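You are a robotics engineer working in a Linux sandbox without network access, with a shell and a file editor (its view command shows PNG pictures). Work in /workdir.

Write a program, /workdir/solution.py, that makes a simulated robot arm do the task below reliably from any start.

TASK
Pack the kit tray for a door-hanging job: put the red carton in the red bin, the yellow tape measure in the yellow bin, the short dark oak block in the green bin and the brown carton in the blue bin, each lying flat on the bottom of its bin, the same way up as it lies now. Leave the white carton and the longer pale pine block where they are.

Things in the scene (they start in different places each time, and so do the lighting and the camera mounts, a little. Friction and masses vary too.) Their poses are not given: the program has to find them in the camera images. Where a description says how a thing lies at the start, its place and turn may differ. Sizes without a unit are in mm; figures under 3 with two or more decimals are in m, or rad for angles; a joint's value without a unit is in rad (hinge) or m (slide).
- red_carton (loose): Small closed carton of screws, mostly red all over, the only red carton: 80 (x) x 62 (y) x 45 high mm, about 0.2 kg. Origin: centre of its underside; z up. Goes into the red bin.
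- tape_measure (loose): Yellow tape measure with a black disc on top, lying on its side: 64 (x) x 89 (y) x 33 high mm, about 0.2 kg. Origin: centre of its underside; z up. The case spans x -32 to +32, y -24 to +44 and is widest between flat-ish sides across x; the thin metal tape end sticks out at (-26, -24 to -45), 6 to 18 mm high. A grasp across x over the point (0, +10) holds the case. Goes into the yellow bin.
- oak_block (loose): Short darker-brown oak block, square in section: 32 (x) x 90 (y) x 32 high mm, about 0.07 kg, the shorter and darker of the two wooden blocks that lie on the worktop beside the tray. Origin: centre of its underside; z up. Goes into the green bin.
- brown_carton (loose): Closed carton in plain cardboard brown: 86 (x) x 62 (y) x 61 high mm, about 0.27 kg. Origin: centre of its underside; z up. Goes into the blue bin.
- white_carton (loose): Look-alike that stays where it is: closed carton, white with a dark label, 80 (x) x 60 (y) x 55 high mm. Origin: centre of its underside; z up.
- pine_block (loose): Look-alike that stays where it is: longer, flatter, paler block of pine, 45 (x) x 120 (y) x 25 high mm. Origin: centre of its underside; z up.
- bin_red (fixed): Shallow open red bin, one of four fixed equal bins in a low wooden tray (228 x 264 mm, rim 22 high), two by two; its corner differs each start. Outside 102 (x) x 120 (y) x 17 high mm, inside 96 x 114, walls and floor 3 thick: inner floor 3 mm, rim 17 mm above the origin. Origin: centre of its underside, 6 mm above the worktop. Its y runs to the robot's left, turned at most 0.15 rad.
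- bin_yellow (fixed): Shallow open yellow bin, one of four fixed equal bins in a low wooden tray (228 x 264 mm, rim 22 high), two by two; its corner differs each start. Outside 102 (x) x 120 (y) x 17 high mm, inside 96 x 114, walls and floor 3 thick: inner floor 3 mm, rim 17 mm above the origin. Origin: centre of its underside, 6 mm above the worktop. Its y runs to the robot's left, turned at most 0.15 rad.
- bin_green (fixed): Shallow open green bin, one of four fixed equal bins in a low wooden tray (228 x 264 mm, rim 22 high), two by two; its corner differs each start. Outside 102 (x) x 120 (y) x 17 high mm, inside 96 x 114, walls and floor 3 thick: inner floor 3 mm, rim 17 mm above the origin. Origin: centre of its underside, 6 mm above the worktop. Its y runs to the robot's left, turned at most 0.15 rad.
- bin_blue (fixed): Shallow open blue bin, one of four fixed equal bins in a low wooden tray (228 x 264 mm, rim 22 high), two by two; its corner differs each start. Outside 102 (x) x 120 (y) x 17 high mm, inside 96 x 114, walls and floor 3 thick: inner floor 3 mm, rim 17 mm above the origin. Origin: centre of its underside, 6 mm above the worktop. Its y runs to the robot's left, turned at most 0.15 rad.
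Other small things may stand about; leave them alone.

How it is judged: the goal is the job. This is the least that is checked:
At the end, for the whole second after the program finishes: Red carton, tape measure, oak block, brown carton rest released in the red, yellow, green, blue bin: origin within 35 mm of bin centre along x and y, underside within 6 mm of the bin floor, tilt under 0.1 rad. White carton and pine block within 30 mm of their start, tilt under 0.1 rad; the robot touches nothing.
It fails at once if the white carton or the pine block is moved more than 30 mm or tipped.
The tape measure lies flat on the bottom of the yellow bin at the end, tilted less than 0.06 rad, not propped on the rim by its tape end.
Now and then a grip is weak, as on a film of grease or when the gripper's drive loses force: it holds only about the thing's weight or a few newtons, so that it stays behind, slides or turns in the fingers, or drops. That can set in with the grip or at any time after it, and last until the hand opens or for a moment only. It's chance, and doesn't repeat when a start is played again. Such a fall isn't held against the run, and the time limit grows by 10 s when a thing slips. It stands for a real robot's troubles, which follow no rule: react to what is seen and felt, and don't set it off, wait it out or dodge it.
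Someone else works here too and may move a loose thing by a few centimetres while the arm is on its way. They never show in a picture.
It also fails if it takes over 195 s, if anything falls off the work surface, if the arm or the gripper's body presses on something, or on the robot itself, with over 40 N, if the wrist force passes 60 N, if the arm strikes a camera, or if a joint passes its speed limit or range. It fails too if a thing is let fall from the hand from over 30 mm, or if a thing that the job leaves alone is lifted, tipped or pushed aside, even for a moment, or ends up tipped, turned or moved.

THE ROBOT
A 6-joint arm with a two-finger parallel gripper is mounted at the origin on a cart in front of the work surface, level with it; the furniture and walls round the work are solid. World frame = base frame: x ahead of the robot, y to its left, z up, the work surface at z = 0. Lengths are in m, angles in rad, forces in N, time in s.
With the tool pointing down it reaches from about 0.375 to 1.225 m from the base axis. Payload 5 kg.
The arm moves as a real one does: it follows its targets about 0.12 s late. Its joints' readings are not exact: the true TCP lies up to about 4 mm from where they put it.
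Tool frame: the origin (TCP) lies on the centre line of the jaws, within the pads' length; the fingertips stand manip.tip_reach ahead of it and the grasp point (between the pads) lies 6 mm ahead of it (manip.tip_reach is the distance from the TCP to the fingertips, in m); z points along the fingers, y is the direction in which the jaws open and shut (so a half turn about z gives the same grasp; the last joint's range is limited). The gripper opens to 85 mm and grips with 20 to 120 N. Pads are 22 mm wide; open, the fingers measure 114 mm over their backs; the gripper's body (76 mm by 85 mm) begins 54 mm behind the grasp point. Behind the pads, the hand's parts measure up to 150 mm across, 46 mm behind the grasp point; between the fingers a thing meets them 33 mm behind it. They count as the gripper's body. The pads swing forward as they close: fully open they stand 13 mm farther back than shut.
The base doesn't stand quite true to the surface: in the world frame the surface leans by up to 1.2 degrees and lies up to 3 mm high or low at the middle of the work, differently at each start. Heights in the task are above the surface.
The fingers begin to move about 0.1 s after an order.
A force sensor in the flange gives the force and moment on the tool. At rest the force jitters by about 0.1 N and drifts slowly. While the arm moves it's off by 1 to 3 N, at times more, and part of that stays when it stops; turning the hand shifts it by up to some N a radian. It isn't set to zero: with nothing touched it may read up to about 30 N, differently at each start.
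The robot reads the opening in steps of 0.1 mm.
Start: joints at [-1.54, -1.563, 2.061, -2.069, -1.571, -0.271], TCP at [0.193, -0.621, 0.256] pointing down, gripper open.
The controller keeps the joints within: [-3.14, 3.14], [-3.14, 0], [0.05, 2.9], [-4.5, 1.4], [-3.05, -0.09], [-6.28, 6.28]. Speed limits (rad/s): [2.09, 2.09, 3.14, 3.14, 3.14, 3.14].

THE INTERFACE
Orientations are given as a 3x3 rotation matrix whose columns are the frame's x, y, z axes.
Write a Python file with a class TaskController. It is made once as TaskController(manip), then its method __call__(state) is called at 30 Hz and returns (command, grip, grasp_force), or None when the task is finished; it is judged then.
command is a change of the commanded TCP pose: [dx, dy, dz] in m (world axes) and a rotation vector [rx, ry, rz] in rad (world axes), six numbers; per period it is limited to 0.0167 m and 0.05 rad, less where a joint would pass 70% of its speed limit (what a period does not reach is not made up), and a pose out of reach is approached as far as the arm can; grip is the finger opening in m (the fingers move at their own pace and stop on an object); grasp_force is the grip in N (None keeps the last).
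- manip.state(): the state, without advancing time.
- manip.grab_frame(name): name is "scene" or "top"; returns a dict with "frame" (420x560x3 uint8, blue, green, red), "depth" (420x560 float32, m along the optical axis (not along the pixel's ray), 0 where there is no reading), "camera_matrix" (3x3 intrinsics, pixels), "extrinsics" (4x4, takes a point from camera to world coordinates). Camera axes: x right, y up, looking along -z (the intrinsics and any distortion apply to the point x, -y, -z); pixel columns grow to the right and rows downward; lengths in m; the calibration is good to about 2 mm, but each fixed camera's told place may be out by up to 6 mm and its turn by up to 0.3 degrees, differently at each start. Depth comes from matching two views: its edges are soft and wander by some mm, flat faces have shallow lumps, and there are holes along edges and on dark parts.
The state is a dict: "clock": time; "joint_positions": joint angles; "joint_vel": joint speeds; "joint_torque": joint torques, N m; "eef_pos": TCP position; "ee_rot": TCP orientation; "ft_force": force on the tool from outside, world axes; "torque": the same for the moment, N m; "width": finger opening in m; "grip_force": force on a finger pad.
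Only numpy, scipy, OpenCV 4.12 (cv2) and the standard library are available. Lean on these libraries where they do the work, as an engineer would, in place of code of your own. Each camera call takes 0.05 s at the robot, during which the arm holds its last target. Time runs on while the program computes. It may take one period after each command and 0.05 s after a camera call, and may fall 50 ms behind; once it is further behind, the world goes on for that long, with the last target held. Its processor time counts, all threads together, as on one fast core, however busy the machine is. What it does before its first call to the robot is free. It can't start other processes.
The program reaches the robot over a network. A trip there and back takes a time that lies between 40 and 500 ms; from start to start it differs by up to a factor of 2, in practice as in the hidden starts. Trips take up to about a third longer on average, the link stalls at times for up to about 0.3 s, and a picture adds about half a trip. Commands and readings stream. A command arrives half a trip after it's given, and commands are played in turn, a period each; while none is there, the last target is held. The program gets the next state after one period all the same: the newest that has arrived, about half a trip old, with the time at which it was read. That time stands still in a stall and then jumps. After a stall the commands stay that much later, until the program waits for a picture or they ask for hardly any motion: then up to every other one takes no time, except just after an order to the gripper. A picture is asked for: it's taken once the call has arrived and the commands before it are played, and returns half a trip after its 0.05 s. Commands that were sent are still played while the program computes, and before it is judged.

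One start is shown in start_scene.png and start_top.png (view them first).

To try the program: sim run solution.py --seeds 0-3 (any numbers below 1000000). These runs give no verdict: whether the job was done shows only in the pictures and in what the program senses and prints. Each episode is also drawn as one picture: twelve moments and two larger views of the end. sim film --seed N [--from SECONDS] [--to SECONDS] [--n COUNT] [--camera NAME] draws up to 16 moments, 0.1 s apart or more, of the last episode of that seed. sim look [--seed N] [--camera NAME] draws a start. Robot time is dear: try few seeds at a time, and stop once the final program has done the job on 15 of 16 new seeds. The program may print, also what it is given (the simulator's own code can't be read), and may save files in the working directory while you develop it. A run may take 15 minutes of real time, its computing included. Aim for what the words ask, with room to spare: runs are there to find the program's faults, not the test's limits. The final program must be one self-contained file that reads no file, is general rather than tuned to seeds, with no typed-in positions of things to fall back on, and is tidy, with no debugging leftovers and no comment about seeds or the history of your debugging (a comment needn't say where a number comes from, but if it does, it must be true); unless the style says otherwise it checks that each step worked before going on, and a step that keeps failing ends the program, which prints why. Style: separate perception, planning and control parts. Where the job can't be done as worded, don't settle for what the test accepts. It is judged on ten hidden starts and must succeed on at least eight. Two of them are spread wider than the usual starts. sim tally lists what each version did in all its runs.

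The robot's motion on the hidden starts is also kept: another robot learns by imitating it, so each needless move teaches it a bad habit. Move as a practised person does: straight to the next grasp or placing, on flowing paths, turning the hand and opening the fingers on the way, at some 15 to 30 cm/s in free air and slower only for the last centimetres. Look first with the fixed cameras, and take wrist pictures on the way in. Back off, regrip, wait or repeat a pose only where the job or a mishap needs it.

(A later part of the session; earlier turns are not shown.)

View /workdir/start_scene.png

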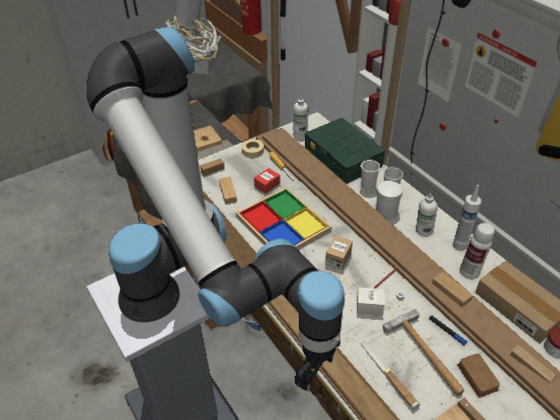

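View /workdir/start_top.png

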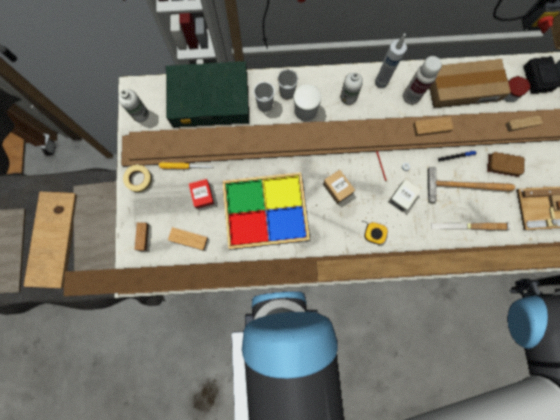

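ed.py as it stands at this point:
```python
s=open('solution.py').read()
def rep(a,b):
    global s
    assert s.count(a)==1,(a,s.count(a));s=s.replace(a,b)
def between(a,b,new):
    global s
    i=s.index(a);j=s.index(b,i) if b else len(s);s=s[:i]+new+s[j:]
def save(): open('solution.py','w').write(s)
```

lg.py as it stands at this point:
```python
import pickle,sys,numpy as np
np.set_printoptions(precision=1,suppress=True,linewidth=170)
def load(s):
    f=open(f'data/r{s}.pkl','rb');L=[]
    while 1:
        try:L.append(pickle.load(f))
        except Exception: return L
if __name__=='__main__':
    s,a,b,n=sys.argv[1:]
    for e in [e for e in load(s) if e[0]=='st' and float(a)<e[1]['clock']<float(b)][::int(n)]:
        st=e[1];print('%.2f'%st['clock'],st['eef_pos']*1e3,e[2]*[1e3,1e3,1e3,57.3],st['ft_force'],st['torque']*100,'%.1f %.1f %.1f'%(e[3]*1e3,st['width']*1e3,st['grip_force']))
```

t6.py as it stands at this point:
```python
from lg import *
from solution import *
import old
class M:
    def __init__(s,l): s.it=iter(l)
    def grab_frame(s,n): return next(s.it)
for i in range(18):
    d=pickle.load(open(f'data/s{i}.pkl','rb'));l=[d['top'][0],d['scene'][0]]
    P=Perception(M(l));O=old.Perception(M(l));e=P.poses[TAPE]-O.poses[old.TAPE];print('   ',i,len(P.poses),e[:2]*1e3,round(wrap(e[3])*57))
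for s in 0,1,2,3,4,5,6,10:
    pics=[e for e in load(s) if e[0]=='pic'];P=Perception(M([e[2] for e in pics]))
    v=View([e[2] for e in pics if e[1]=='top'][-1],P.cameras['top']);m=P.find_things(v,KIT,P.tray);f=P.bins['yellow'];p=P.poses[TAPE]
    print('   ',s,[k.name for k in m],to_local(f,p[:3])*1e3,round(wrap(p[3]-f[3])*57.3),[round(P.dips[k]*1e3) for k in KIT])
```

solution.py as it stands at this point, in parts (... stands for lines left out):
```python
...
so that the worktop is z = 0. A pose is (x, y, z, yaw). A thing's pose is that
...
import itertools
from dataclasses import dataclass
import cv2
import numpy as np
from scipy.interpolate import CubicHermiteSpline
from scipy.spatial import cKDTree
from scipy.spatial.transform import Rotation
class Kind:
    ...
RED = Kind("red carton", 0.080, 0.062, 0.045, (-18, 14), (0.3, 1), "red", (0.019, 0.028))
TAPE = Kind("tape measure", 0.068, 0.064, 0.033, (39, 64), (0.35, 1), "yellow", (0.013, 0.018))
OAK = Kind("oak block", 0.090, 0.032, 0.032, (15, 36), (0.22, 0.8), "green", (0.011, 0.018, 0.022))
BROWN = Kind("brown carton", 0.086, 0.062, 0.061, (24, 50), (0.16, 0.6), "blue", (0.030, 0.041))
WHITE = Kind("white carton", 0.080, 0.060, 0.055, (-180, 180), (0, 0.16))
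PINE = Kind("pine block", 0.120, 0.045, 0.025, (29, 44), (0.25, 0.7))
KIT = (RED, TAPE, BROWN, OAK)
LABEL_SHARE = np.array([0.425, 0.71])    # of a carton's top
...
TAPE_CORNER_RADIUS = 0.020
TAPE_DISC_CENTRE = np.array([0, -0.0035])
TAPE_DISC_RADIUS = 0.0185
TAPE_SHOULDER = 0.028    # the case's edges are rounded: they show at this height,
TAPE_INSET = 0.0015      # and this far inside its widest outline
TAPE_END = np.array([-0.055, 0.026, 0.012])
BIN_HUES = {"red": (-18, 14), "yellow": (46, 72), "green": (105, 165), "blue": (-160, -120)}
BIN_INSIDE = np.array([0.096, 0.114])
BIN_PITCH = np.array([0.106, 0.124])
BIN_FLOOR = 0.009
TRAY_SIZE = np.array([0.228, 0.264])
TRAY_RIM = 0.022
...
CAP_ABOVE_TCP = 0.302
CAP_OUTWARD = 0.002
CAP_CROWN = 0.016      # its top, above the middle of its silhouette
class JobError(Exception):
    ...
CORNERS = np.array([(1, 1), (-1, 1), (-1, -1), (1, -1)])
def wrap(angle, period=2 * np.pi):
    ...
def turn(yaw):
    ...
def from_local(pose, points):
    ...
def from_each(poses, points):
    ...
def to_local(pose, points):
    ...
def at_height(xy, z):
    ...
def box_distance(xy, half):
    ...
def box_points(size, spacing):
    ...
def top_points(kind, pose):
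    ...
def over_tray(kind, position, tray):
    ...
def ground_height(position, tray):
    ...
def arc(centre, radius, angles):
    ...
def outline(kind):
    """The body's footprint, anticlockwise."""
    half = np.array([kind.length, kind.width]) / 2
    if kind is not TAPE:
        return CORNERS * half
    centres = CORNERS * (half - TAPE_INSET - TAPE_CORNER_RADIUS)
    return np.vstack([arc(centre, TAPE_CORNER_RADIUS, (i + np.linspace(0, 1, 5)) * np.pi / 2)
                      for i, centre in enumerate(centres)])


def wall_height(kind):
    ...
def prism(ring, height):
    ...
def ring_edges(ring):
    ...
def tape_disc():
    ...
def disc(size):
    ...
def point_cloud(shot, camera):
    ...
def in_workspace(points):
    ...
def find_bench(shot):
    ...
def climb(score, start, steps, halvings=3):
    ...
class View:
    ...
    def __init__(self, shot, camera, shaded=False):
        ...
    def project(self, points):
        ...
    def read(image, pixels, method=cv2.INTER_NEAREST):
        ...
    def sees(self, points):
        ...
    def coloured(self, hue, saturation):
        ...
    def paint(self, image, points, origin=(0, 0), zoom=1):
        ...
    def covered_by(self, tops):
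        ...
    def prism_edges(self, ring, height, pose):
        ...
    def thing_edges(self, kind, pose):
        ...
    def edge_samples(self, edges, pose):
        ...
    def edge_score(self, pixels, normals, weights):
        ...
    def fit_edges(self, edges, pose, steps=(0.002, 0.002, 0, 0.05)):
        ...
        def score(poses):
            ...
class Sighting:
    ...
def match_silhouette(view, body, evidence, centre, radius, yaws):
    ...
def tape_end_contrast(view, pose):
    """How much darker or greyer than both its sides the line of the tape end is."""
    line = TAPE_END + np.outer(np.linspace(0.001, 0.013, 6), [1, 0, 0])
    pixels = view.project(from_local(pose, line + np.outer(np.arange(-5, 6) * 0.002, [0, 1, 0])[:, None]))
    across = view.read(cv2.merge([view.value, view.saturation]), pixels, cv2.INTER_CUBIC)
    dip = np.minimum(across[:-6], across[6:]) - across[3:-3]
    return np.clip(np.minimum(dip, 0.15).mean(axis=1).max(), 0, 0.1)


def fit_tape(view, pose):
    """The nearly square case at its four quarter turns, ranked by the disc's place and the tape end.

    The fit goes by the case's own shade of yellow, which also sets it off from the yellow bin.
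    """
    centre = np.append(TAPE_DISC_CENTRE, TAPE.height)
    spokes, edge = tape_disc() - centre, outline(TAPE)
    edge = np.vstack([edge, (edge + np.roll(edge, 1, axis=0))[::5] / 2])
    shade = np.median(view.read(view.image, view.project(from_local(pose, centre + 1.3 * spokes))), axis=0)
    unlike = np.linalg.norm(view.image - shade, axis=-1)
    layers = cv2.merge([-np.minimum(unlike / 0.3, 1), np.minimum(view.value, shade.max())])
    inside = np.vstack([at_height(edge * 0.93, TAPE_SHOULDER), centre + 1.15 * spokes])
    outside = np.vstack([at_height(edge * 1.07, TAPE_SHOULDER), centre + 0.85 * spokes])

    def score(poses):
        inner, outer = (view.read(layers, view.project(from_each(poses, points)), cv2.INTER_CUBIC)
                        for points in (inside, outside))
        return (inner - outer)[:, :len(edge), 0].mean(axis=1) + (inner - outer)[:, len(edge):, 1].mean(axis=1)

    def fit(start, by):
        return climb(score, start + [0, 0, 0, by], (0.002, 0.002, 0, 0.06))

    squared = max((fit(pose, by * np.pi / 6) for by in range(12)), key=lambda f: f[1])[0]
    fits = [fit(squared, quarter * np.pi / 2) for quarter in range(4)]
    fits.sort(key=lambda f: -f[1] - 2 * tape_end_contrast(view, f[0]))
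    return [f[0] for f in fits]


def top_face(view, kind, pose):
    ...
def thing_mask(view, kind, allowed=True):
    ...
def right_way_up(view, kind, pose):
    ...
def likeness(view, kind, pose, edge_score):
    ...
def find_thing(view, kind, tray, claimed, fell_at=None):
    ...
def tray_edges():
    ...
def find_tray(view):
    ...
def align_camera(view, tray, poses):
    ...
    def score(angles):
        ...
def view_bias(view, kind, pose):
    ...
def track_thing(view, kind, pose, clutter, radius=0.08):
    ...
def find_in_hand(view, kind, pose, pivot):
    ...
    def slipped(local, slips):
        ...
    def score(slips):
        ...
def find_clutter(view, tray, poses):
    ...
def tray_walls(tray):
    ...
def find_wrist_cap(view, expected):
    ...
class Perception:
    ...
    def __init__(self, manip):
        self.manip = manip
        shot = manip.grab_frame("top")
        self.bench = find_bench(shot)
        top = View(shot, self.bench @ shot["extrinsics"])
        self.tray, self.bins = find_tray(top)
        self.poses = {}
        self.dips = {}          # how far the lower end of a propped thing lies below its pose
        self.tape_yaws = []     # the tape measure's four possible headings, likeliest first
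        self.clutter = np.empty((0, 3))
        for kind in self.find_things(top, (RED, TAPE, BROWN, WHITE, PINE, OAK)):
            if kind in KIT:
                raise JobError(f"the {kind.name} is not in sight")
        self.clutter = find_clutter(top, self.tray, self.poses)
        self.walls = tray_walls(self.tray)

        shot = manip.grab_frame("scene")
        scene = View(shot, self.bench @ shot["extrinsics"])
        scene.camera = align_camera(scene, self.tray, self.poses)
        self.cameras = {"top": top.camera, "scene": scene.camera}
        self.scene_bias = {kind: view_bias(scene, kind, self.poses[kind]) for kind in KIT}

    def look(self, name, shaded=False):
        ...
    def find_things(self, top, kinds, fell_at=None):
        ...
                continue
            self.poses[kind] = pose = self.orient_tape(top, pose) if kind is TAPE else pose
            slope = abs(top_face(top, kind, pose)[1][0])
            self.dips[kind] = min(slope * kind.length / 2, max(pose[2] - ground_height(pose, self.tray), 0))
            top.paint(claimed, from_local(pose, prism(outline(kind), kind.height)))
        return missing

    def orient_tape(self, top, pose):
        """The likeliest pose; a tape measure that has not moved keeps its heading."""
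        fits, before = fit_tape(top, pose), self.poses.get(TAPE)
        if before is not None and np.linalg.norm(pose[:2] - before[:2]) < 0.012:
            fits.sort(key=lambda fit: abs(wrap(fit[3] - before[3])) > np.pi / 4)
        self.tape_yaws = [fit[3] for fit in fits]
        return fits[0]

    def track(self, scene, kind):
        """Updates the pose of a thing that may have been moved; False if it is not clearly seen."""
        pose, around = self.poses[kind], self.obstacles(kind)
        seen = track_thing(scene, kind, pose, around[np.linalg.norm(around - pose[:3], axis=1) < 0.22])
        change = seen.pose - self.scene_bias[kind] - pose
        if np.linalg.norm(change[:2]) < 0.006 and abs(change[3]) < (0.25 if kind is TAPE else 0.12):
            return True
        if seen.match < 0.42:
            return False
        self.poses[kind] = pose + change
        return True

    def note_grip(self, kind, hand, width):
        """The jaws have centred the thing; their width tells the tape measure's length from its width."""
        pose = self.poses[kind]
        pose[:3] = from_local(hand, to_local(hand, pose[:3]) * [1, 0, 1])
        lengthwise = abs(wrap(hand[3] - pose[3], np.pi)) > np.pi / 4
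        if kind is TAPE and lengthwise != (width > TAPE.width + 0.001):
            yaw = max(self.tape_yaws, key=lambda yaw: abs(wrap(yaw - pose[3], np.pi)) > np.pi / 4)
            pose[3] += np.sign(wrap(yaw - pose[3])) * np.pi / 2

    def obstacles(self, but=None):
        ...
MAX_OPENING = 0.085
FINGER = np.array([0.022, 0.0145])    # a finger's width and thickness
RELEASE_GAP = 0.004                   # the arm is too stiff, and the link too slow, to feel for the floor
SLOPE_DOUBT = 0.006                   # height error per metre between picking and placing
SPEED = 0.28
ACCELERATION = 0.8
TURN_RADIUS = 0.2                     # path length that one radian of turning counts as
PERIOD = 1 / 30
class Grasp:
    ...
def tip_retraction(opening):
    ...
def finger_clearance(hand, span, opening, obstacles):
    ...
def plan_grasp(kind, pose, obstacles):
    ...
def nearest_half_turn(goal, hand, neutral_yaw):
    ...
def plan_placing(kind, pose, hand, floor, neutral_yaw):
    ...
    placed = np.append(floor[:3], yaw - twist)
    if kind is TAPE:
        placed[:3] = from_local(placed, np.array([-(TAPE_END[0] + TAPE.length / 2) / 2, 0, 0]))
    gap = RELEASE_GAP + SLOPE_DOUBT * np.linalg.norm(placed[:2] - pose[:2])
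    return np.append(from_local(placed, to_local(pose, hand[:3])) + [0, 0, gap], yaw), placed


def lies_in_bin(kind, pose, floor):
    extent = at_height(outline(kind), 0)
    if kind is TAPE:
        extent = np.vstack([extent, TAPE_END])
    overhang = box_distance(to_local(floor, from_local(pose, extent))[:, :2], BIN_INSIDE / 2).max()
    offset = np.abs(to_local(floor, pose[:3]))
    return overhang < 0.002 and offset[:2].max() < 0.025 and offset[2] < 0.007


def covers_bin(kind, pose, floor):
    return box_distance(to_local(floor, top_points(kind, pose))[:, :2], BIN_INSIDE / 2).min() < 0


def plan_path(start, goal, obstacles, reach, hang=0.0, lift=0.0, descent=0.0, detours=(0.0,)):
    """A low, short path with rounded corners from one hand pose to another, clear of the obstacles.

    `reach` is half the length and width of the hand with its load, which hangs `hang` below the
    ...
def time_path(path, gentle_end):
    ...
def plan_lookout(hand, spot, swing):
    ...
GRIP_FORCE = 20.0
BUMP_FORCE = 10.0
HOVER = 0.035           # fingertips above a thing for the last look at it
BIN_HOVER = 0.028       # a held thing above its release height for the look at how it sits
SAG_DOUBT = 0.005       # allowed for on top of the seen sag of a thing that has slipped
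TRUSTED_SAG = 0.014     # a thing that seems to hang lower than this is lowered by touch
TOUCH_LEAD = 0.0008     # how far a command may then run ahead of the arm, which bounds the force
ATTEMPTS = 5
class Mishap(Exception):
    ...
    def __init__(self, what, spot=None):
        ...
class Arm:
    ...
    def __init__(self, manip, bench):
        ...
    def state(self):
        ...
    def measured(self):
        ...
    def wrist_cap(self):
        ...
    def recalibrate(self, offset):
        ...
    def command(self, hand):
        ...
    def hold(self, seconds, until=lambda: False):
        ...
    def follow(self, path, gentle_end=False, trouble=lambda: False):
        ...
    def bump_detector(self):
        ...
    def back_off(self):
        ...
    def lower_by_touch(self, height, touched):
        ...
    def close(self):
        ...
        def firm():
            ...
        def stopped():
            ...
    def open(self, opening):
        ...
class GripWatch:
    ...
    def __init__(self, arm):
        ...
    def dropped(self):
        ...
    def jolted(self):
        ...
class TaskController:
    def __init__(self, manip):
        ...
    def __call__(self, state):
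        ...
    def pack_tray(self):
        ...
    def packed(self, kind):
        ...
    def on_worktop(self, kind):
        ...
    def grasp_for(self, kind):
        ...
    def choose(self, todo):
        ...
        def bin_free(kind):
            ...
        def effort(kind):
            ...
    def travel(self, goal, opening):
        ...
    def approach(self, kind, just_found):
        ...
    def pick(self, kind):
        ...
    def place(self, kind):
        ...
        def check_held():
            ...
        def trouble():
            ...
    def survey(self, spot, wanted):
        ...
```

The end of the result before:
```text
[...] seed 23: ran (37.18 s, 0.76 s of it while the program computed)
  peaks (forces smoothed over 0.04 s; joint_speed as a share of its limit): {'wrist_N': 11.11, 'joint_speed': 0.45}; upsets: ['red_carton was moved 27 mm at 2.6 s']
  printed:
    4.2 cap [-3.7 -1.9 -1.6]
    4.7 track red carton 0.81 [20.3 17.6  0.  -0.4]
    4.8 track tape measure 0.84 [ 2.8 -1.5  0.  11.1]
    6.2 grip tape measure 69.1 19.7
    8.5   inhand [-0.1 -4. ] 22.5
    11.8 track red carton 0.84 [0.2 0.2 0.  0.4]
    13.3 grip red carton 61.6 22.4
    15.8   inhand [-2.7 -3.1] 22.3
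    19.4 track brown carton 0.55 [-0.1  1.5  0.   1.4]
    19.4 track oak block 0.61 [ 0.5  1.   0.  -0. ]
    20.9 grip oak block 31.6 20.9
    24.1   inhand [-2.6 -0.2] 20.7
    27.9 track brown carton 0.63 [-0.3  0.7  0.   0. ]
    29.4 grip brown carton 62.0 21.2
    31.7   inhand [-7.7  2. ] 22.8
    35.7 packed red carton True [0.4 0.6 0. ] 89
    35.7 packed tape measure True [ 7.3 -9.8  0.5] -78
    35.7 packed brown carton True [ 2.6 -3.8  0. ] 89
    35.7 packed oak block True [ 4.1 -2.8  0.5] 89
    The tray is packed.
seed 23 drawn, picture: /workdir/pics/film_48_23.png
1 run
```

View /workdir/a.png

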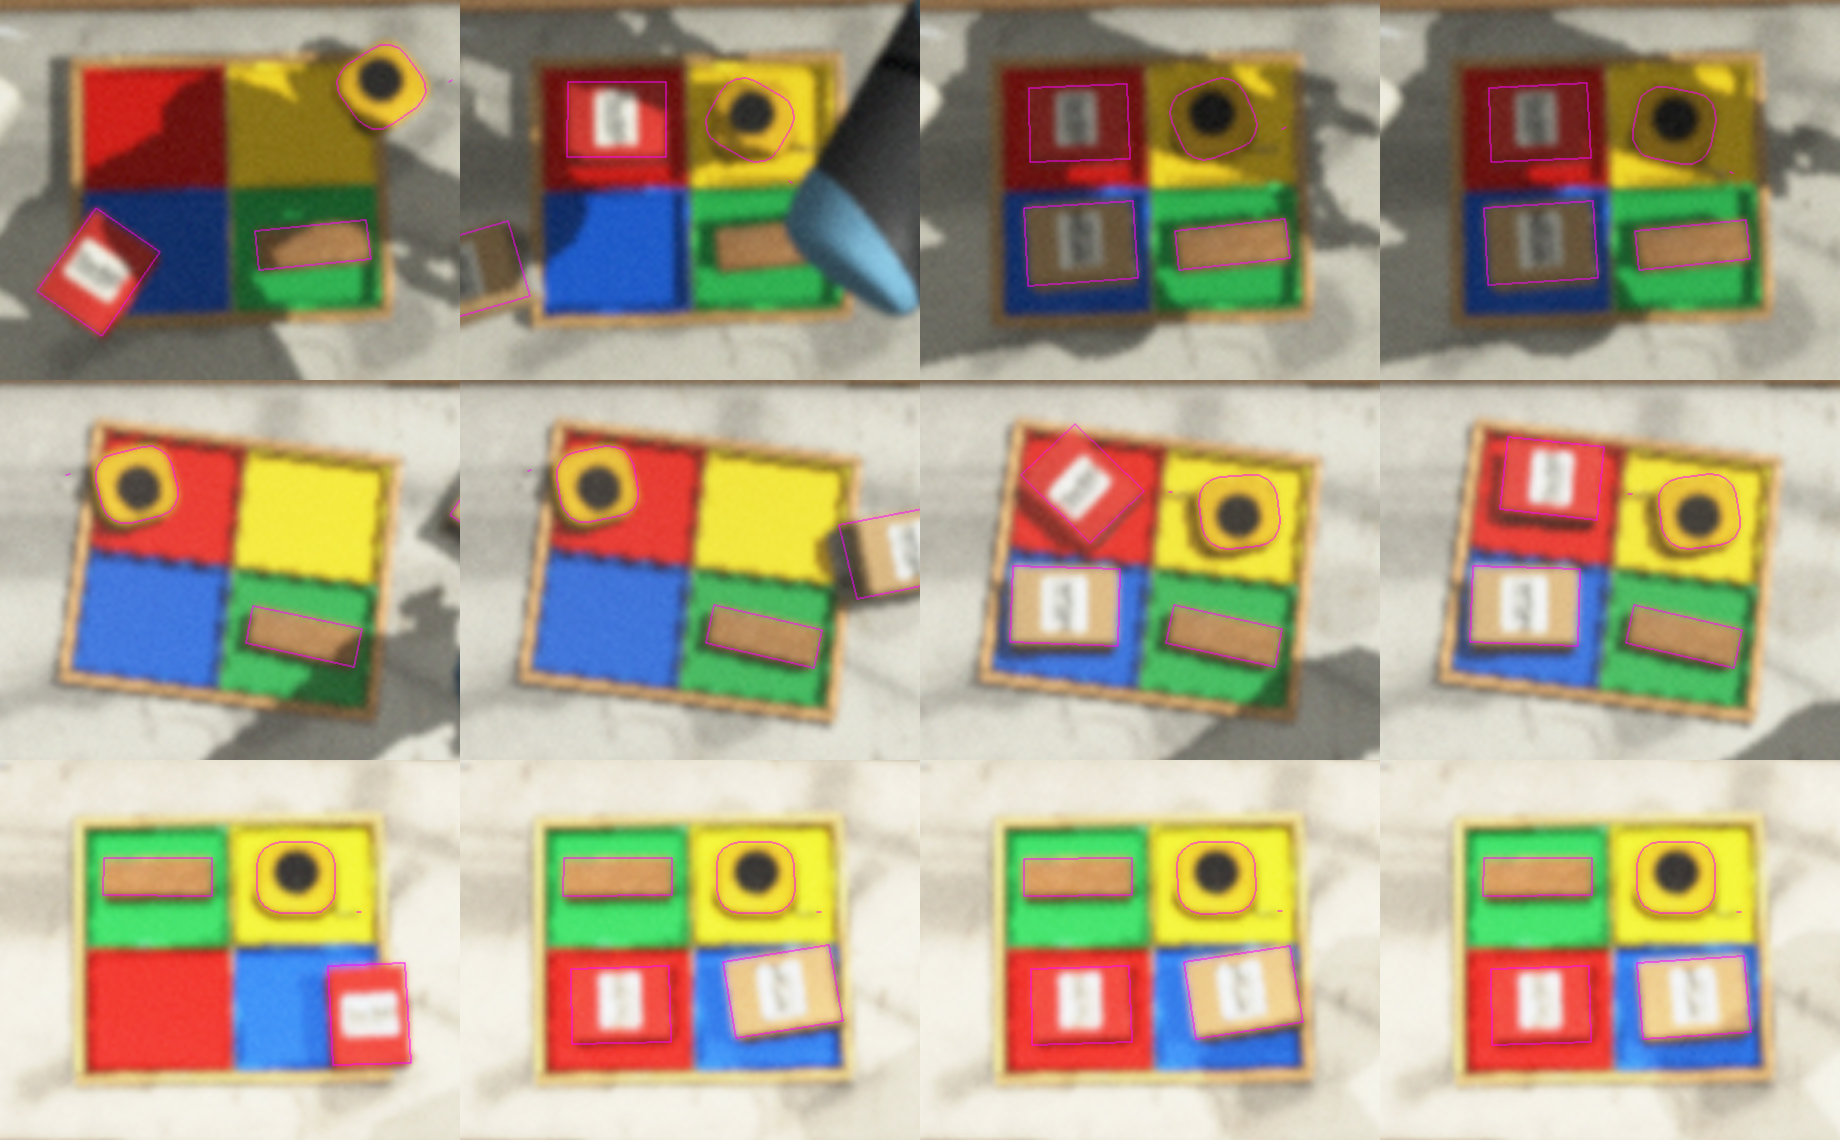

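```bash
cd /workdir; python3 - <<'E'
from ed import *
rep('''    unlike = np.linalg.norm(view.image - shade, axis=-1)
    layers = cv2.merge([-np.minimum(unlike / 0.3, 1), np.minimum(view.value, shade.max())])
''','''    if on_tray:
        tint = view.image / (view.value[..., None] + 1e-3)
        unlike = np.linalg.norm((tint - shade / shade.max())[..., 1:], axis=-1) / 0.14
    else:
        unlike = np.linalg.norm(view.image - shade, axis=-1) / (0.3 * shade.max())
    layers = cv2.merge([-np.minimum(unlike, 1), np.minimum(view.value / shade.max(), 1)])
''')
rep("def fit_tape(view, pose):","def fit_tape(view, pose, on_tray):")
rep("    The fit goes by the case's own shade of yellow, which also sets it off from the yellow bin.","    The fit goes by the case's own shade of yellow. On the tray, which the arm may overshadow, it\n    goes by the tint alone; that still sets the case off from the yellow bin.")
rep("cv2.merge([view.value, view.saturation])","cv2.merge([np.log(view.value + 0.1), view.saturation])")
between("    def orient_tape","    def track(",'''    def orient_tape(self, top, pose):
        """The likeliest pose. Lying where the hand set it down, it has the heading that the jaws felt."""
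        fits = fit_tape(top, pose, ground_height(pose, self.tray) > 0)
        self.tape_yaws = [fit[3] for fit in fits]
        if self.tape_felt and np.linalg.norm(fits[0][:3] - self.poses[TAPE][:3]) < 0.012:
            return np.append(fits[0][:3], self.poses[TAPE][3])
        self.tape_felt = False
        return fits[0]

''')
rep("        self.clutter = np.empty","        self.tape_felt = False  # whether the jaws have confirmed its heading\n        self.clutter = np.empty")
between("        lengthwise = abs(","            yaw = max(self.tape",'''        if kind is not TAPE:
            return
        lengthwise = abs(wrap(hand[3] - pose[3], np.pi)) > np.pi / 4
        self.tape_felt = not lengthwise and width < TAPE.width
        if lengthwise != (width > (TAPE.width + TAPE.length) / 2):
''')
between("def lies_in_bin","def covers_bin",'''def lies_in_bin(kind, pose, floor):
    """Whether the thing is down on the floor with nothing resting on the rim."""
    def overhang(points):
        return box_distance(to_local(floor, from_local(pose, points))[..., :2], BIN_INSIDE / 2).max()

    if kind is TAPE and overhang(TAPE_END) > -0.002:
        return False
    body, offset = overhang(at_height(outline(kind), 0)), np.abs(to_local(floor, pose[:3]))
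    return body < 0.002 and offset[:2].max() < 0.025 and offset[2] < (0.005 if body < -0.002 else 0.002)


''')
save()
E
cat > t8.py <<'E'
from lg import *
from solution import *
class M:
    def __init__(s,l): s.it=iter(l)
    def grab_frame(s,n): return next(s.it)
for s in 0,1,2,3,4,5,6,10,12,13,14,15,16,17,20,21,22,23:
    pics=[e for e in load(s) if e[0]=='pic'];P=Perception(M([e[2] for e in pics]));o=[]
    for f in [e[2] for e in pics if e[1]=='top'][2:][-4:]:
        v=View(f,P.cameras['top']);m=P.find_things(v,KIT,P.tray);b=P.bins['yellow'];p=P.poses[TAPE]
        o+=[len(m),to_local(b,p[:3])*1e3,round(wrap(p[3]-b[3])*57.3),''.join('FT'[int(lies_in_bin(k,P.poses[k],P.bins[k.bin]))] for k in KIT)]
    print(s,*o,[round(float(likeness(v,k,P.poses[k],v.fit_edges(v.thing_edges(k,P.poses[k]),P.poses[k])[1])),2) for k in KIT])
E
OPENBLAS_NUM_THREADS=1 python3 t8.py
```

```text
0 0 [1.4 9.7 0. ] 85 TTTT [0.71, 0.74, 0.81, 0.7]
1 0 [-2.7 -9.1  0. ] 10 TFTT [0.72, 0.63, 0.79, 0.72]
2 0 [ -6.8 -11.2   0. ] -2 TFTT [0.7, 0.72, 0.79, 0.68]
3 0 [  0.7 -14.5   0. ] 169 TFTT [0.72, 0.67, 0.8, 0.68]
4 0 [ 5.5 -7.4  0. ] -90 TTTT [0.68, 0.72, 0.79, 0.68]
5 0 [  1.9 -14.    0. ] -93 TTTT [0.7, 0.72, 0.79, 0.71]
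6 0 [  1.9 -11.    0. ] -88 TTTT [0.67, 0.72, 0.79, 0.67]
10 1 [13.6 13.7  0. ] 94 FTFF [0.0, 0.7, 0.72, 0.7]
12 0 [-1.8 13.   0. ] 87 TTTT [0.68, 0.74, 0.76, 0.7]
13 0 [2.4 9.2 0. ] 94 TTTT [0.67, 0.73, 0.81, 0.66]
14 0 [-0.2 16.8  0.2] 91 TTTT [0.68, 0.74, 0.8, 0.71]
15 0 [ 1.2 12.   0. ] 88 TTTT [0.67, 0.72, 0.81, 0.67]
16 0 [  6.  -14.9   0. ] -83 TTTT [0.72, 0.72, 0.79, 0.71]
17 0 [-0.4 10.5  0. ] 84 TTTT [0.72, 0.75, 0.79, 0.7]
20 0 [ 23.4 -65.6  10.9] 138 FFFT 1 [-0.3 12.6  0. ] 69 TTFT 0 [-0.3 10.2  0. ] 96 TTTT 0 [-6.   9.3  0. ] 74 TTTT [0.63, 0.71, 0.75, 0.72]
21 0 [  0.2 152.7   3.6] -63 FFFT 0 [ -0.2 153.4   3.7] -66 FFFT 0 [-4.4 -4.8  0. ] -174 FFTT 0 [-3.8 -5.1  0. ] -175 TFTT [0.74, 0.74, 0.8, 0.67]
22 0 [2.2 8.1 0. ] 89 FTFT 0 [2.5 7.8 0. ] 90 TTFT 0 [2.  7.8 0. ] 89 TTFT 0 [2.3 7.6 0.7] 89 TTTT [0.66, 0.72, 0.81, 0.68]
23 0 [ 4.  -9.2  0.5] -13 TTTT [0.73, 0.68, 0.81, 0.72]
```

```bash
cd /workdir; python3 - <<'E'
from ed import *
between("    if on_tray:\n        tint","    layers =","    unlike = np.linalg.norm(view.image - shade, axis=-1) / (0.3 * shade.max())\n")
rep("def fit_tape(view, pose, on_tray):","def fit_tape(view, pose):")
rep("    The fit goes by the case's own shade of yellow. On the tray, which the arm may overshadow, it\n    goes by the tint alone; that still sets the case off from the yellow bin.","    The fit goes by the case's own shade of yellow, which also sets it off from the yellow bin.")
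rep(", ground_height(pose, self.tray) > 0)",")")
save()
E
export OPENBLAS_NUM_THREADS=1; python3 t8.py; python3 t6.py | head -18; sed -n '/^class Perception/,$p' solution.py
```

```text
0 0 [1.4 9.9 0. ] 88 TTTT [0.71, 0.73, 0.81, 0.7]
1 0 [  3.2 -14.4   0. ] -84 TTTT [0.72, 0.74, 0.79, 0.72]
2 0 [ -2.3 -12.9   0. ] -85 TTTT [0.7, 0.74, 0.79, 0.68]
3 0 [ 5.4 -9.4  0. ] -95 TTTT [0.72, 0.71, 0.8, 0.68]
4 0 [ 5.9 -8.1  0. ] -94 TTTT [0.68, 0.71, 0.79, 0.68]
5 0 [  3.6 -13.1   0. ] -91 TTTT [0.7, 0.72, 0.79, 0.71]
6 0 [  1.9 -12.    0. ] -89 TTTT [0.67, 0.71, 0.79, 0.67]
10 1 [14.7 12.9  0. ] 70 FTFF [0.0, 0.71, 0.72, 0.7]
12 0 [ 1.5 12.5  0. ] 89 TTTT [0.68, 0.74, 0.76, 0.7]
13 0 [2.4 9.  0. ] 92 TTTT [0.67, 0.73, 0.81, 0.66]
14 0 [-0.2 16.8  0.2] 91 TTTT [0.68, 0.74, 0.8, 0.71]
15 0 [ 0.7 12.4  0. ] 87 TTTT [0.67, 0.72, 0.81, 0.67]
16 0 [  5.7 -13.9   0. ] -88 TTTT [0.72, 0.72, 0.79, 0.71]
17 0 [ 2.5 11.9  0. ] 87 TTTT [0.72, 0.75, 0.79, 0.7]
20 0 [ 22.2 -63.1  10.9] 124 FFFT 1 [-1.3 12.4  0. ] 59 TFFT 0 [-0.5 10.   0. ] 111 TTTT 0 [-5.  9.  0.] 63 TFTT [0.63, 0.7, 0.75, 0.72]
21 0 [  1.5 150.3   3.6] -69 FFFT 0 [  2.2 149.9   3.7] -72 FFFT 0 [-0.6 -2.8  0. ] -77 FFTT 0 [-0.4 -2.7  0. ] -75 TFTT [0.74, 0.74, 0.8, 0.67]
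22 0 [2.2 7.6 0. ] 89 FTFT 0 [2.2 7.9 0. ] 89 TTFT 0 [2.  7.5 0. ] 90 TTFT 0 [2.3 7.6 0.7] 89 TTTT [0.66, 0.72, 0.81, 0.68]
23 0 [ 7.3 -9.8  0.5] -78 TTTT [0.73, 0.76, 0.81, 0.72]
    0 6 [-0.5 -0. ] 5
    1 6 [-0.2  0.2] 3
    2 6 [-1.   1.3] 4
    3 6 [-0.7  0.5] -2
    4 6 [ 0.2 -0.5] 8
    5 6 [-0.5 -0.7] 0
    6 6 [0.2 0.3] 1
    7 6 [-0.5  0.3] 2
    8 6 [-0.5  0.5] -5
    9 6 [0. 0.] -3
    10 6 [-0.5  0.5] -1
    11 6 [0.  0.7] 3
    12 6 [-0.2 -0.5] 3
    13 6 [-0.5 -0.8] 1
    14 6 [-0.5 -0.5] 0
    15 6 [-0.3 -0.5] 2
    16 6 [0.2 0.5] -1
    17 6 [0.2 0. ] 2
class Perception:
    """Takes the pictures and keeps what is known about the bench."""

    def __init__(self, manip):
        self.manip = manip
        shot = manip.grab_frame("top")
        self.bench = find_bench(shot)
        top = View(shot, self.bench @ shot["extrinsics"])
        self.tray, self.bins = find_tray(top)
        self.poses = {}
        self.dips = {}          # how far the lower end of a propped thing lies below its pose
        self.tape_yaws = []     # the tape measure's four possible headings, likeliest first
        self.tape_felt = False  # whether the jaws have confirmed its heading
        self.clutter = np.empty((0, 3))
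        for kind in self.find_things(top, (RED, TAPE, BROWN, WHITE, PINE, OAK)):
            if kind in KIT:
                raise JobError(f"the {kind.name} is not in sight")
        self.clutter = find_clutter(top, self.tray, self.poses)
        self.walls = tray_walls(self.tray)

        shot = manip.grab_frame("scene")
        scene = View(shot, self.bench @ shot["extrinsics"])
        scene.camera = align_camera(scene, self.tray, self.poses)
        self.cameras = {"top": top.camera, "scene": scene.camera}
        self.scene_bias = {kind: view_bias(scene, kind, self.poses[kind]) for kind in KIT}

    def look(self, name, shaded=False):
        return View(self.manip.grab_frame(name), self.cameras[name], shaded)

    def find_things(self, top, kinds, fell_at=None):
        """Finds the things afresh in a top picture; returns those that are not in sight."""
        claimed, missing = top.covered_by(self.clutter), []
        for kind in self.poses.keys() - set(kinds):
            top.paint(claimed, from_local(self.poses[kind], prism(outline(kind), kind.height)))
        claimed[top.height > 0.068] = 0
        for kind in kinds:
            pose = find_thing(top, kind, self.tray, claimed, fell_at)
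            if pose is None:
                missing.append(kind)
                continue
            self.poses[kind] = pose = self.orient_tape(top, pose) if kind is TAPE else pose
            slope = abs(top_face(top, kind, pose)[1][0])
            self.dips[kind] = min(slope * kind.length / 2, max(pose[2] - ground_height(pose, self.tray), 0))
            top.paint(claimed, from_local(pose, prism(outline(kind), kind.height)))
        return missing

    def orient_tape(self, top, pose):
        """The likeliest pose. Lying where the hand set it down, it has the heading that the jaws felt."""
        fits = fit_tape(top, pose)
        self.tape_yaws = [fit[3] for fit in fits]
        if self.tape_felt and np.linalg.norm(fits[0][:3] - self.poses[TAPE][:3]) < 0.012:
            return np.append(fits[0][:3], self.poses[TAPE][3])
        self.tape_felt = False
        return fits[0]

    def track(self, scene, kind):
        """Updates the pose of a thing that may have been moved; False if it is not clearly seen."""
        pose, around = self.poses[kind], self.obstacles(kind)
        seen = track_thing(scene, kind, pose, around[np.linalg.norm(around - pose[:3], axis=1) < 0.22])
        change = seen.pose - self.scene_bias[kind] - pose
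        if np.linalg.norm(change[:2]) < 0.006 and abs(change[3]) < (0.25 if kind is TAPE else 0.12):
            return True
        if seen.match < 0.42:
            return False
        self.poses[kind] = pose + change
        return True

    def note_grip(self, kind, hand, width):
        """The jaws have centred the thing; their width tells the tape measure's length from its width."""
        pose = self.poses[kind]
        pose[:3] = from_local(hand, to_local(hand, pose[:3]) * [1, 0, 1])
        if kind is not TAPE:
            return
        lengthwise = abs(wrap(hand[3] - pose[3], np.pi)) > np.pi / 4
        self.tape_felt = not lengthwise and width < TAPE.width
        if lengthwise != (width > (TAPE.width + TAPE.length) / 2):
            yaw = max(self.tape_yaws, key=lambda yaw: abs(wrap(yaw - pose[3], np.pi)) > np.pi / 4)
            pose[3] += np.sign(wrap(yaw - pose[3])) * np.pi / 2

    def obstacles(self, but=None):
        things = [top_points(kind, pose) for kind, pose in self.poses.items() if kind is not but]
        return np.vstack([self.clutter, self.walls] + things)


# ---------------------------------------------------------------- planning
# A hand pose is that of the point between the shut fingertips; the jaws move along its y.

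MAX_OPENING = 0.085
FINGER = np.array([0.022, 0.0145])    # a finger's width and thickness
RELEASE_GAP = 0.004                   # the arm is too stiff, and the link too slow, to feel for the floor
SLOPE_DOUBT = 0.006                   # height error per metre between picking and placing
SPEED = 0.28
ACCELERATION = 0.8
TURN_RADIUS = 0.2                     # path length that one radian of turning counts as
PERIOD = 1 / 30


@dataclass
class Grasp:
    hand: np.ndarray
    opening: float
    clearance: float


def tip_retraction(opening):
    """How far the fingertips stand back from where they are when shut."""
    return 0.013 * (opening / MAX_OPENING) ** 2.8


def finger_clearance(hand, span, opening, obstacles):
    """Sideways room between the obstacles and fingers that close from `opening` to `span`."""
    points = to_local(hand, obstacles)
    points = points[points[:, 2] > tip_retraction(span) - 0.004]
    flare = 0.6 * np.maximum(points[:, 2:] - tip_retraction(span) - 0.035, 0)
    half = np.array([FINGER[0] / 2, opening / 2 + FINGER[1]]) + flare
    return box_distance(points[:, :2], half).min(initial=1.0)


def plan_grasp(kind, pose, obstacles):
    """A grasp across the thing's width, as central, deep and wide open as its neighbours allow."""
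    obstacles = obstacles[np.linalg.norm(obstacles[:, :2] - pose[:2], axis=1) < 0.1]
    if kind is TAPE:
        holds = [(0, 0, kind.width), (0, np.pi / 2, kind.length)]
    else:
        holds = [(shift, 0, kind.width) for shift in (0, -0.008, 0.008, -0.016, 0.016, -0.024, 0.024)]
    options = []
    for tip, (shift, twist, span) in itertools.product(kind.tip_heights, holds):
        widest = min((MAX_OPENING - span) / 2, 0.016)
        for margin in np.linspace(widest, 0.004, 5):
            for left, right in {(margin, margin), (margin, widest), (widest, margin)}:
                hand = pose + [0, 0, 0, twist]
                hand[:3] = from_local(hand, np.array([shift, (left - right) / 2, tip - tip_retraction(span)]))
                opening = span + left + right
                grasp = Grasp(hand, opening, finger_clearance(hand, span, opening, obstacles))
                if not options and grasp.clearance > 0.01:
                    return grasp
                merit = (min(grasp.clearance - 0.001, margin, 0.008) + 0.03 * (left + right)
                         - 0.15 * (abs(shift) + tip - kind.tip_heights[0]) - 0.001 * twist)
                options.append((merit, grasp))
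    return max(options, key=lambda option: option[0])[1]


def nearest_half_turn(goal, hand, neutral_yaw):
    """The goal, or the goal turned half round, whichever is the shorter turn within the wrist's range."""
    yaw = hand[3] + wrap(goal[3] - hand[3], np.pi)
    twist = yaw - np.arctan2(goal[1], goal[0]) - neutral_yaw
    if abs(twist) > 4.6:
        yaw -= np.sign(twist) * np.pi
    return np.append(goal[:3], yaw)


def plan_placing(kind, pose, hand, floor, neutral_yaw):
    """Poses of the hand and the held thing that centre the thing, lengthwise, in its bin."""
    twist = hand[3] - pose[3]
    yaw = nearest_half_turn(floor + [0, 0, 0, np.pi / 2 + twist], hand, neutral_yaw)[3]
    placed = np.append(floor[:3], yaw - twist)
    if kind is TAPE:
        placed[:3] = from_local(placed, np.array([-(TAPE_END[0] + TAPE.length / 2) / 2, 0, 0]))
    gap = RELEASE_GAP + SLOPE_DOUBT * np.linalg.norm(placed[:2] - pose[:2])
    return np.append(from_local(placed, to_local(pose, hand[:3])) + [0, 0, gap], yaw), placed


def lies_in_bin(kind, pose, floor):
    """Whether the thing is down on the floor with nothing resting on the rim."""
    def overhang(points):
        return box_distance(to_local(floor, from_local(pose, points))[..., :2], BIN_INSIDE / 2).max()

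    if kind is TAPE and overhang(TAPE_END) > -0.002:
        return False
    body, offset = overhang(at_height(outline(kind), 0)), np.abs(to_local(floor, pose[:3]))
    return body < 0.002 and offset[:2].max() < 0.025 and offset[2] < (0.005 if body < -0.002 else 0.002)


def covers_bin(kind, pose, floor):
    return box_distance(to_local(floor, top_points(kind, pose))[:, :2], BIN_INSIDE / 2).min() < 0


def plan_path(start, goal, obstacles, reach, hang=0.0, lift=0.0, descent=0.0, detours=(0.0,)):
    """A low, short path with rounded corners from one hand pose to another, clear of the obstacles.

    `reach` is half the length and width of the hand with its load, which hangs `hang` below the
    fingertips. The path runs straight up for at least `lift` and straight down for `descent`.
    It may bow away from the base by any of the `detours`.
    """
    distance = np.linalg.norm(goal[:2] - start[:2])
    share = (1 - np.cos(np.linspace(0, np.pi, 61))) / 2
    line = start + np.outer(share, goal - start)
    radius = np.linalg.norm(line[:, :2], axis=1)
    least_bow = min(radius[0], radius[-1], 0.45) - radius[len(radius) // 2]
    margins = np.minimum(0.002 + 0.6 * distance * np.minimum(share, 1 - share), 0.018)
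    corner = np.clip(distance / 2, 1e-6, 0.06) if lift else np.clip(distance, 1e-6, 0.06)
    rounding = 0.45 * corner * (1 - np.sqrt(1 - np.maximum(1 - share * distance / corner, 0) ** 2))
    rounding = rounding[::-1] + rounding * (lift > 0)
    tree, options = cKDTree(obstacles[:, :2], balanced_tree=False), []
    for bow in {max(detour * distance, least_bow) for detour in detours}:
        path, needed = line.copy(), []
        path[:, :2] *= (1 + 4 * share * (1 - share) * bow / radius)[:, None]
        for pose, margin in zip(path, margins):
            near = obstacles[tree.query_ball_point(pose[:2], np.hypot(*reach) + margin)]
            under = box_distance(to_local(pose, near)[:, :2], reach) < margin
            needed.append(near[under, 2].max(initial=-0.01) + hang + margin + 0.006)
        for first in start[2] + lift + rounding[0] + np.arange(0, 0.15, 0.005):
            shortfall = (needed + rounding - first * (1 - share))[1:] / share[1:]
            last = max(shortfall.max(), goal[2] + descent + rounding[-1])
            path[:, 2] = first + share * (last - first) - rounding
            options.append((first + last + 2 * max(first, last) + abs(bow), path.copy()))
    path = min(options, key=lambda option: option[0])[1]
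    return np.vstack([np.linspace(start, path[0], 20), path, np.linspace(path[-1], goal, 30)])


def time_path(path, gentle_end):
    """One pose per period along the path, from rest to rest."""
    scale = np.array([1, 1, 1, TURN_RADIUS])
    path = path[np.append(True, np.linalg.norm(np.diff(path, axis=0) * scale, axis=1) > 1e-7)]
    if len(path) < 3:
        return path
    steps = np.diff(path, axis=0) * scale
    lengths = np.linalg.norm(steps, axis=1)
    bends = np.linalg.norm(np.diff(steps / lengths[:, None], axis=0), axis=1)
    curvature = 2 * bends / (lengths[1:] + lengths[:-1])
    speed = np.pad(np.clip(np.sqrt(2 * ACCELERATION / (curvature + 1e-9)), 0.06, SPEED), 1)
    if gentle_end:
        speed[:-1] = np.minimum(speed[:-1], 0.03 + 3.5 * np.cumsum(lengths[::-1])[::-1])
    for i in range(len(lengths)):
        speed[i + 1] = min(speed[i + 1], np.sqrt(speed[i] ** 2 + 2 * ACCELERATION * lengths[i]))
    for i in reversed(range(len(lengths))):
        speed[i] = min(speed[i], np.sqrt(speed[i + 1] ** 2 + 2 * ACCELERATION * lengths[i]))
    times = np.append(0, np.cumsum(2 * lengths / (speed[1:] + speed[:-1])))
    along = np.append(0, np.cumsum(lengths))
    ticks = np.linspace(0, times[-1], int(np.ceil(times[-1] / PERIOD)) + 1)[1:]
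    reached = CubicHermiteSpline(times, along, speed)(ticks)
    return np.column_stack([np.interp(reached, along, column) for column in path.T])


def plan_lookout(hand, spot, swing):
    """A hand pose, swung round to the right, from which the arm hides nothing near the spot."""
    bearing = max(np.arctan2(spot[1], spot[0]) - swing, -1.3)
    return np.array([0.58 * np.cos(bearing), 0.58 * np.sin(bearing), 0.14, hand[3]])


# ---------------------------------------------------------------- control

GRIP_FORCE = 20.0
BUMP_FORCE = 10.0
HOVER = 0.035           # fingertips above a thing for the last look at it
BIN_HOVER = 0.028       # a held thing above its release height for the look at how it sits
SAG_DOUBT = 0.005       # allowed for on top of the seen sag of a thing that has slipped
TRUSTED_SAG = 0.014     # a thing that seems to hang lower than this is lowered by touch
TOUCH_LEAD = 0.0008     # how far a command may then run ahead of the arm, which bounds the force
ATTEMPTS = 5


class Mishap(Exception):
    """A step failed in a way that another attempt can make good."""

    def __init__(self, what, spot=None):
        super().__init__(what)
        self.spot = spot    # where to search for the thing; None if it is still about where it was


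class Arm:
    """Streams hand poses and finger openings. Its generators yield one command per period."""

    def __init__(self, manip, bench):
        self.manip, self.bench = manip, bench.copy()
        state = manip.state()
        tool = bench[:3, :3] @ state["ee_rot"]
        self.hand = np.append(self.measured(), np.arctan2(tool[1, 0], tool[0, 0]))
        self.lean = Rotation.from_matrix(turn(self.hand[3]) @ np.diag([1, -1, -1]) @ tool.T).as_rotvec()
        self.neutral_yaw = self.hand[3] - np.arctan2(self.hand[1], self.hand[0]) + state["joint_positions"][5]
        self.opening = MAX_OPENING

    @property
    def state(self):
        return self.manip.state()

    def measured(self):
        """Where the readings put the shut fingertips."""
        return self.bench[:3, :3] @ self.state["eef_pos"] + self.bench[:3, 3] - [0, 0, self.manip.tip_reach]

    def wrist_cap(self):
        tips = self.measured()
        outward = CAP_OUTWARD * tips[:2] / np.linalg.norm(tips[:2])
        return tips + [*outward, self.manip.tip_reach + CAP_ABOVE_TCP]

    def recalibrate(self, offset):
        self.bench[:3, 3] += offset
        self.hand[:3] += offset

    def command(self, hand):
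        """The command that leads to this hand pose; the first ones also square the tool to the bench."""
        change, self.hand = hand - self.hand, hand.copy()
        levelling = np.clip(self.lean, -0.001, 0.001)
        self.lean -= levelling
        motion = np.array([change[:3], levelling + [0, 0, change[3]]]) @ self.bench[:3, :3]
        return motion.ravel(), self.opening, GRIP_FORCE

    def hold(self, seconds, until=lambda: False):
        for _ in range(round(seconds / PERIOD)):
            if until():
                return True
            yield self.command(self.hand)
        return until()

    def follow(self, path, gentle_end=False, trouble=lambda: False):
        """Runs along the path. Brakes and returns False as soon as there is trouble."""
        poses = time_path(path, gentle_end)
        for i, pose in enumerate(poses):
            yield self.command(pose)
            if trouble():
                for tick in i + np.cumsum([0.7, 0.4, 0.15]):
                    yield self.command(np.array([np.interp(tick, range(len(poses)), c) for c in poses.T]))
                return False
        return True

    def bump_detector(self):
        """A test for something pushing up against the hand from now on."""
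        rest = self.state["ft_force"][2]
        return lambda: self.state["ft_force"][2] - rest > BUMP_FORCE

    def back_off(self):
        """Takes the load off at once after a bump."""
        clear = np.append(self.measured() + [0, 0, 0.003], self.hand[3])
        for pose in np.linspace(self.hand, clear, int(np.linalg.norm(clear - self.hand) / 0.008) + 2)[1:]:
            yield self.command(pose)

    def lower_by_touch(self, height, touched):
        for _ in range(round(12 / PERIOD)):
            if touched() or self.hand[2] <= height:
                return
            hand = self.hand.copy()
            hand[2] = np.clip(self.measured()[2] - TOUCH_LEAD, hand[2] - 0.0001, hand[2])
            yield self.command(hand)

    def close(self):
        """Shuts the fingers until they stop; returns whether they grip firmly."""
        widths, was_open = {}, self.opening

        def firm():
            return self.state["grip_force"] > GRIP_FORCE / 2

        def stopped():
            widths[self.state["clock"]] = self.state["width"]
            count = 3 if firm() else 9
            last = list(widths.values())[-count:]
            return len(last) == count and np.ptp(last) < 0.0004 and last[-1] < was_open - 0.002

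        self.opening = 0.0
        yield from self.hold(2.5, stopped)
        return firm()

    def open(self, opening):
        self.opening = min(opening, MAX_OPENING)
        if not (yield from self.hold(3.0, lambda: self.state["width"] > self.opening - 0.003)):
            raise JobError("the fingers do not open")


class GripWatch:
    """Follows the fingers' readings while they hold a thing."""

    def __init__(self, arm):
        self.arm, self.width = arm, arm.state["width"]
        self.picked_at = self.last_held = arm.measured()
        self.forces = []

    def dropped(self):
        state = self.arm.state
        if state["width"] > self.width - 0.003:
            self.last_held = self.arm.measured()
        if np.linalg.norm(self.arm.measured() - self.picked_at) > 0.005:
            self.forces.append(state["grip_force"])
        return state["width"] < self.width - (0.005 if state["grip_force"] < 0.1 else 0.02)

    def jolted(self):
        """The pad force stays steady in the air unless the thing shifts."""
        return bool(self.forces) and np.ptp(self.forces) > 1.0


class TaskController:
    def __init__(self, manip):
        cv2.setNumThreads(1)
        self.manip = manip
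        self.eyes = self.arm = None
        self.calibrated = False
        self.job = self.pack_tray()

    def __call__(self, state):
        try:
            return next(self.job, None)
        except JobError as error:
            print(f"Stopped: {error}.")
            return None

    def pack_tray(self):
        self.eyes = Perception(self.manip)
        self.arm = Arm(self.manip, self.eyes.bench)
        attempts, todo, just_found = dict.fromkeys(KIT, 0), list(KIT), None
        while todo:
            kind = self.choose(todo)
            attempts[kind] += 1
            if attempts[kind] > ATTEMPTS:
                raise JobError(f"the {kind.name} is not in its bin after {ATTEMPTS} attempts")
            try:
                yield from self.approach(kind, kind is just_found)
                yield from self.pick(kind)
                yield from self.place(kind)
            except Mishap as mishap:
                print(f"The {kind.name}: {mishap}.")
                just_found = None
                if mishap.spot is not None:
                    yield from self.survey(mishap.spot, [kind])
                    just_found = kind
            if self.packed(kind):
                todo.remove(kind)
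            if not todo:
                yield from self.survey(self.eyes.tray, KIT)
                todo = [kind for kind in KIT if not self.packed(kind)]
        print("The tray is packed.")

    def packed(self, kind):
        return lies_in_bin(kind, self.eyes.poses[kind], self.eyes.bins[kind.bin])

    def on_worktop(self, kind):
        pose = self.eyes.poses[kind]
        return pose[2] < 0.004 and not over_tray(kind, pose, self.eyes.tray)

    def grasp_for(self, kind):
        grasp = plan_grasp(kind, self.eyes.poses[kind], self.eyes.obstacles(kind))
        grasp.hand = nearest_half_turn(grasp.hand, self.arm.hand, self.arm.neutral_yaw)
        return grasp

    def choose(self, todo):
        """Takes a thing on the hand's way to the tray, then low ones; hemmed-in ones wait their turn."""
        def bin_free(kind):
            floor = self.eyes.bins[kind.bin]
            return not any(covers_bin(k, self.eyes.poses[k], floor) for k in KIT if k is not kind)

        def effort(kind):
            grasp = self.grasp_for(kind)
            way, usual_way = (np.linalg.norm(grasp.hand[:2] - p[:2]) for p in (self.arm.hand, self.eyes.tray))
            return way - usual_way + 6 * kind.height + 100 * max(0.007 - grasp.clearance, 0)

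        ready = [kind for kind in todo if bin_free(kind)]
        if not ready:
            raise JobError("the things lie in each other's bins")
        return min(ready, key=effort)

    def travel(self, goal, opening):
        """Moves the empty hand, setting the fingers once they are clear."""
        arm, start = self.arm, self.arm.hand
        reach = (0.02, max(opening, arm.opening) / 2 + FINGER[1])
        path = plan_path(start, goal, self.eyes.obstacles(), reach, lift=0.01 if start[2] < 0.06 else 0.0)
        for command in arm.follow(path):
            if np.linalg.norm(arm.hand[:2] - start[:2]) >= 0.2 * np.linalg.norm(goal[:2] - start[:2]):
                arm.opening = opening
            yield command

    def approach(self, kind, just_found):
        """Goes to just above the thing and looks whether it, or a neighbour, has been moved."""
        arm, eyes, grasp = self.arm, self.eyes, self.grasp_for(kind)
        hover = grasp.hand.copy()
        around = eyes.obstacles()
        under = box_distance(to_local(hover, around)[:, :2], (0.02, grasp.opening / 2 + FINGER[1])) < 0.01
        hover[2] = max(eyes.poses[kind][2] + kind.height + HOVER, around[under, 2].max() + 0.015)
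        yield from self.travel(hover, grasp.opening)
        if not self.calibrated:
            yield from arm.hold(0.13)
            offset = find_wrist_cap(eyes.look("top"), arm.wrist_cap())
            if offset is not None:
                arm.recalibrate(offset)
                self.calibrated = True
        if not self.on_worktop(kind):
            return
        scene = eyes.look("scene")
        for other in KIT:
            near = np.linalg.norm(eyes.poses[other][:2] - hover[:2]) < 0.17
            if other is not kind and near and self.on_worktop(other):
                eyes.track(scene, other)
        if not eyes.track(scene, kind) and not just_found:
            raise Mishap("it is not to be seen where it was", eyes.poses[kind])

    def pick(self, kind):
        arm, eyes, grasp = self.arm, self.eyes, self.grasp_for(kind)
        pose = eyes.poses[kind]
        if grasp.clearance < 0:
            raise Mishap("there is no room for the fingers")
        arm.opening = grasp.opening
        reach = (FINGER[0] / 2, grasp.opening / 2 + FINGER[1])
        descent = pose[2] + kind.height + 0.008 - grasp.hand[2]
        path = plan_path(arm.hand, grasp.hand, eyes.obstacles(kind), reach, descent=descent)
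        if not (yield from arm.follow(path, True, arm.bump_detector())):
            yield from arm.back_off()
            raise Mishap("the fingers met something on the way down", pose)
        for _ in range(2):
            firm = yield from arm.close()
            width = arm.state["width"]
            fits = -0.004 < width - kind.width < 0.011
            if firm and fits:
                eyes.note_grip(kind, arm.hand, width)
                return
            yield from arm.open(grasp.opening)
            if not fits:
                raise Mishap(f"the fingers stopped at {width * 1000:.0f} mm", pose)
        raise Mishap("the grip stays weak")

    def place(self, kind):
        """Carries the held thing over its bin, looks how it sits in the fingers and sets it down."""
        arm, eyes = self.arm, self.eyes
        pose, width, dip = eyes.poses[kind], arm.state["width"], eyes.dips[kind]
        goal, placed = plan_placing(kind, pose, arm.hand, eyes.bins[kind.bin], arm.neutral_yaw)
        grip = to_local(pose, arm.hand[:3])
        watch = GripWatch(arm)

        def check_held():
            if watch.dropped():
                stayed = self.on_worktop(kind) and np.linalg.norm(watch.last_held - watch.picked_at) < 0.04
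                raise Mishap("it slipped out of the fingers", None if stayed else watch.last_held)

        reach = (abs(grip[0]) + kind.length / 2, width / 2 + FINGER[1])
        if kind is TAPE:
            reach = np.maximum(reach, np.abs(to_local(arm.hand, from_local(pose, TAPE_END))[:2]))
        path = plan_path(arm.hand, goal + [0, 0, BIN_HOVER, 0], eyes.obstacles(kind), reach,
                         hang=grip[2] + dip, lift=0.012, detours=(0, -0.08, 0.08, -0.16, 0.16))
        yield from arm.follow(path, trouble=watch.dropped)
        check_held()

        yield from arm.hold(0.13)
        scene = eyes.look("scene", shaded=True)
        check_held()
        held = placed + np.append(arm.measured() - from_local(placed, grip), 0)
        slide, sag = find_in_hand(scene, kind, held, (grip[2] + tip_retraction(width) + kind.height) / 2)
        if watch.jolted() or sag > 0.006:
            sag = max(sag, 0) + SAG_DOUBT
            goal[:3] -= turn(placed[3])[:, 0] * np.clip(slide, -0.005, 0.005)
        lowered = goal + [0, 0, np.clip(sag - 0.001, dip, BIN_HOVER), 0]
        bumped = arm.bump_detector()

        def trouble():
            return watch.dropped() or bumped()

        yield from arm.follow(np.linspace(arm.hand, lowered, 30), True, trouble)
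        yield from arm.lower_by_touch(goal[2] + TRUSTED_SAG, trouble)
        check_held()
        if bumped():
            yield from arm.back_off()
        yield from arm.hold(0.07)
        yield from arm.open(width + 0.012)
        eyes.poses[kind], eyes.dips[kind] = placed, 0.0

    def survey(self, spot, wanted):
        """Swings the arm out of the top camera's view of a spot and finds the things again."""
        for swing in (0.62, 1.0):
            lookout = plan_lookout(self.arm.hand, spot, swing)
            yield from self.travel(lookout, MAX_OPENING)
            missing = [k for k in self.eyes.find_things(self.eyes.look("top"), KIT, spot) if k in wanted]
            if not missing:
                return
        raise JobError(f"the {missing[0].name} is not to be seen lying the right way up")
```

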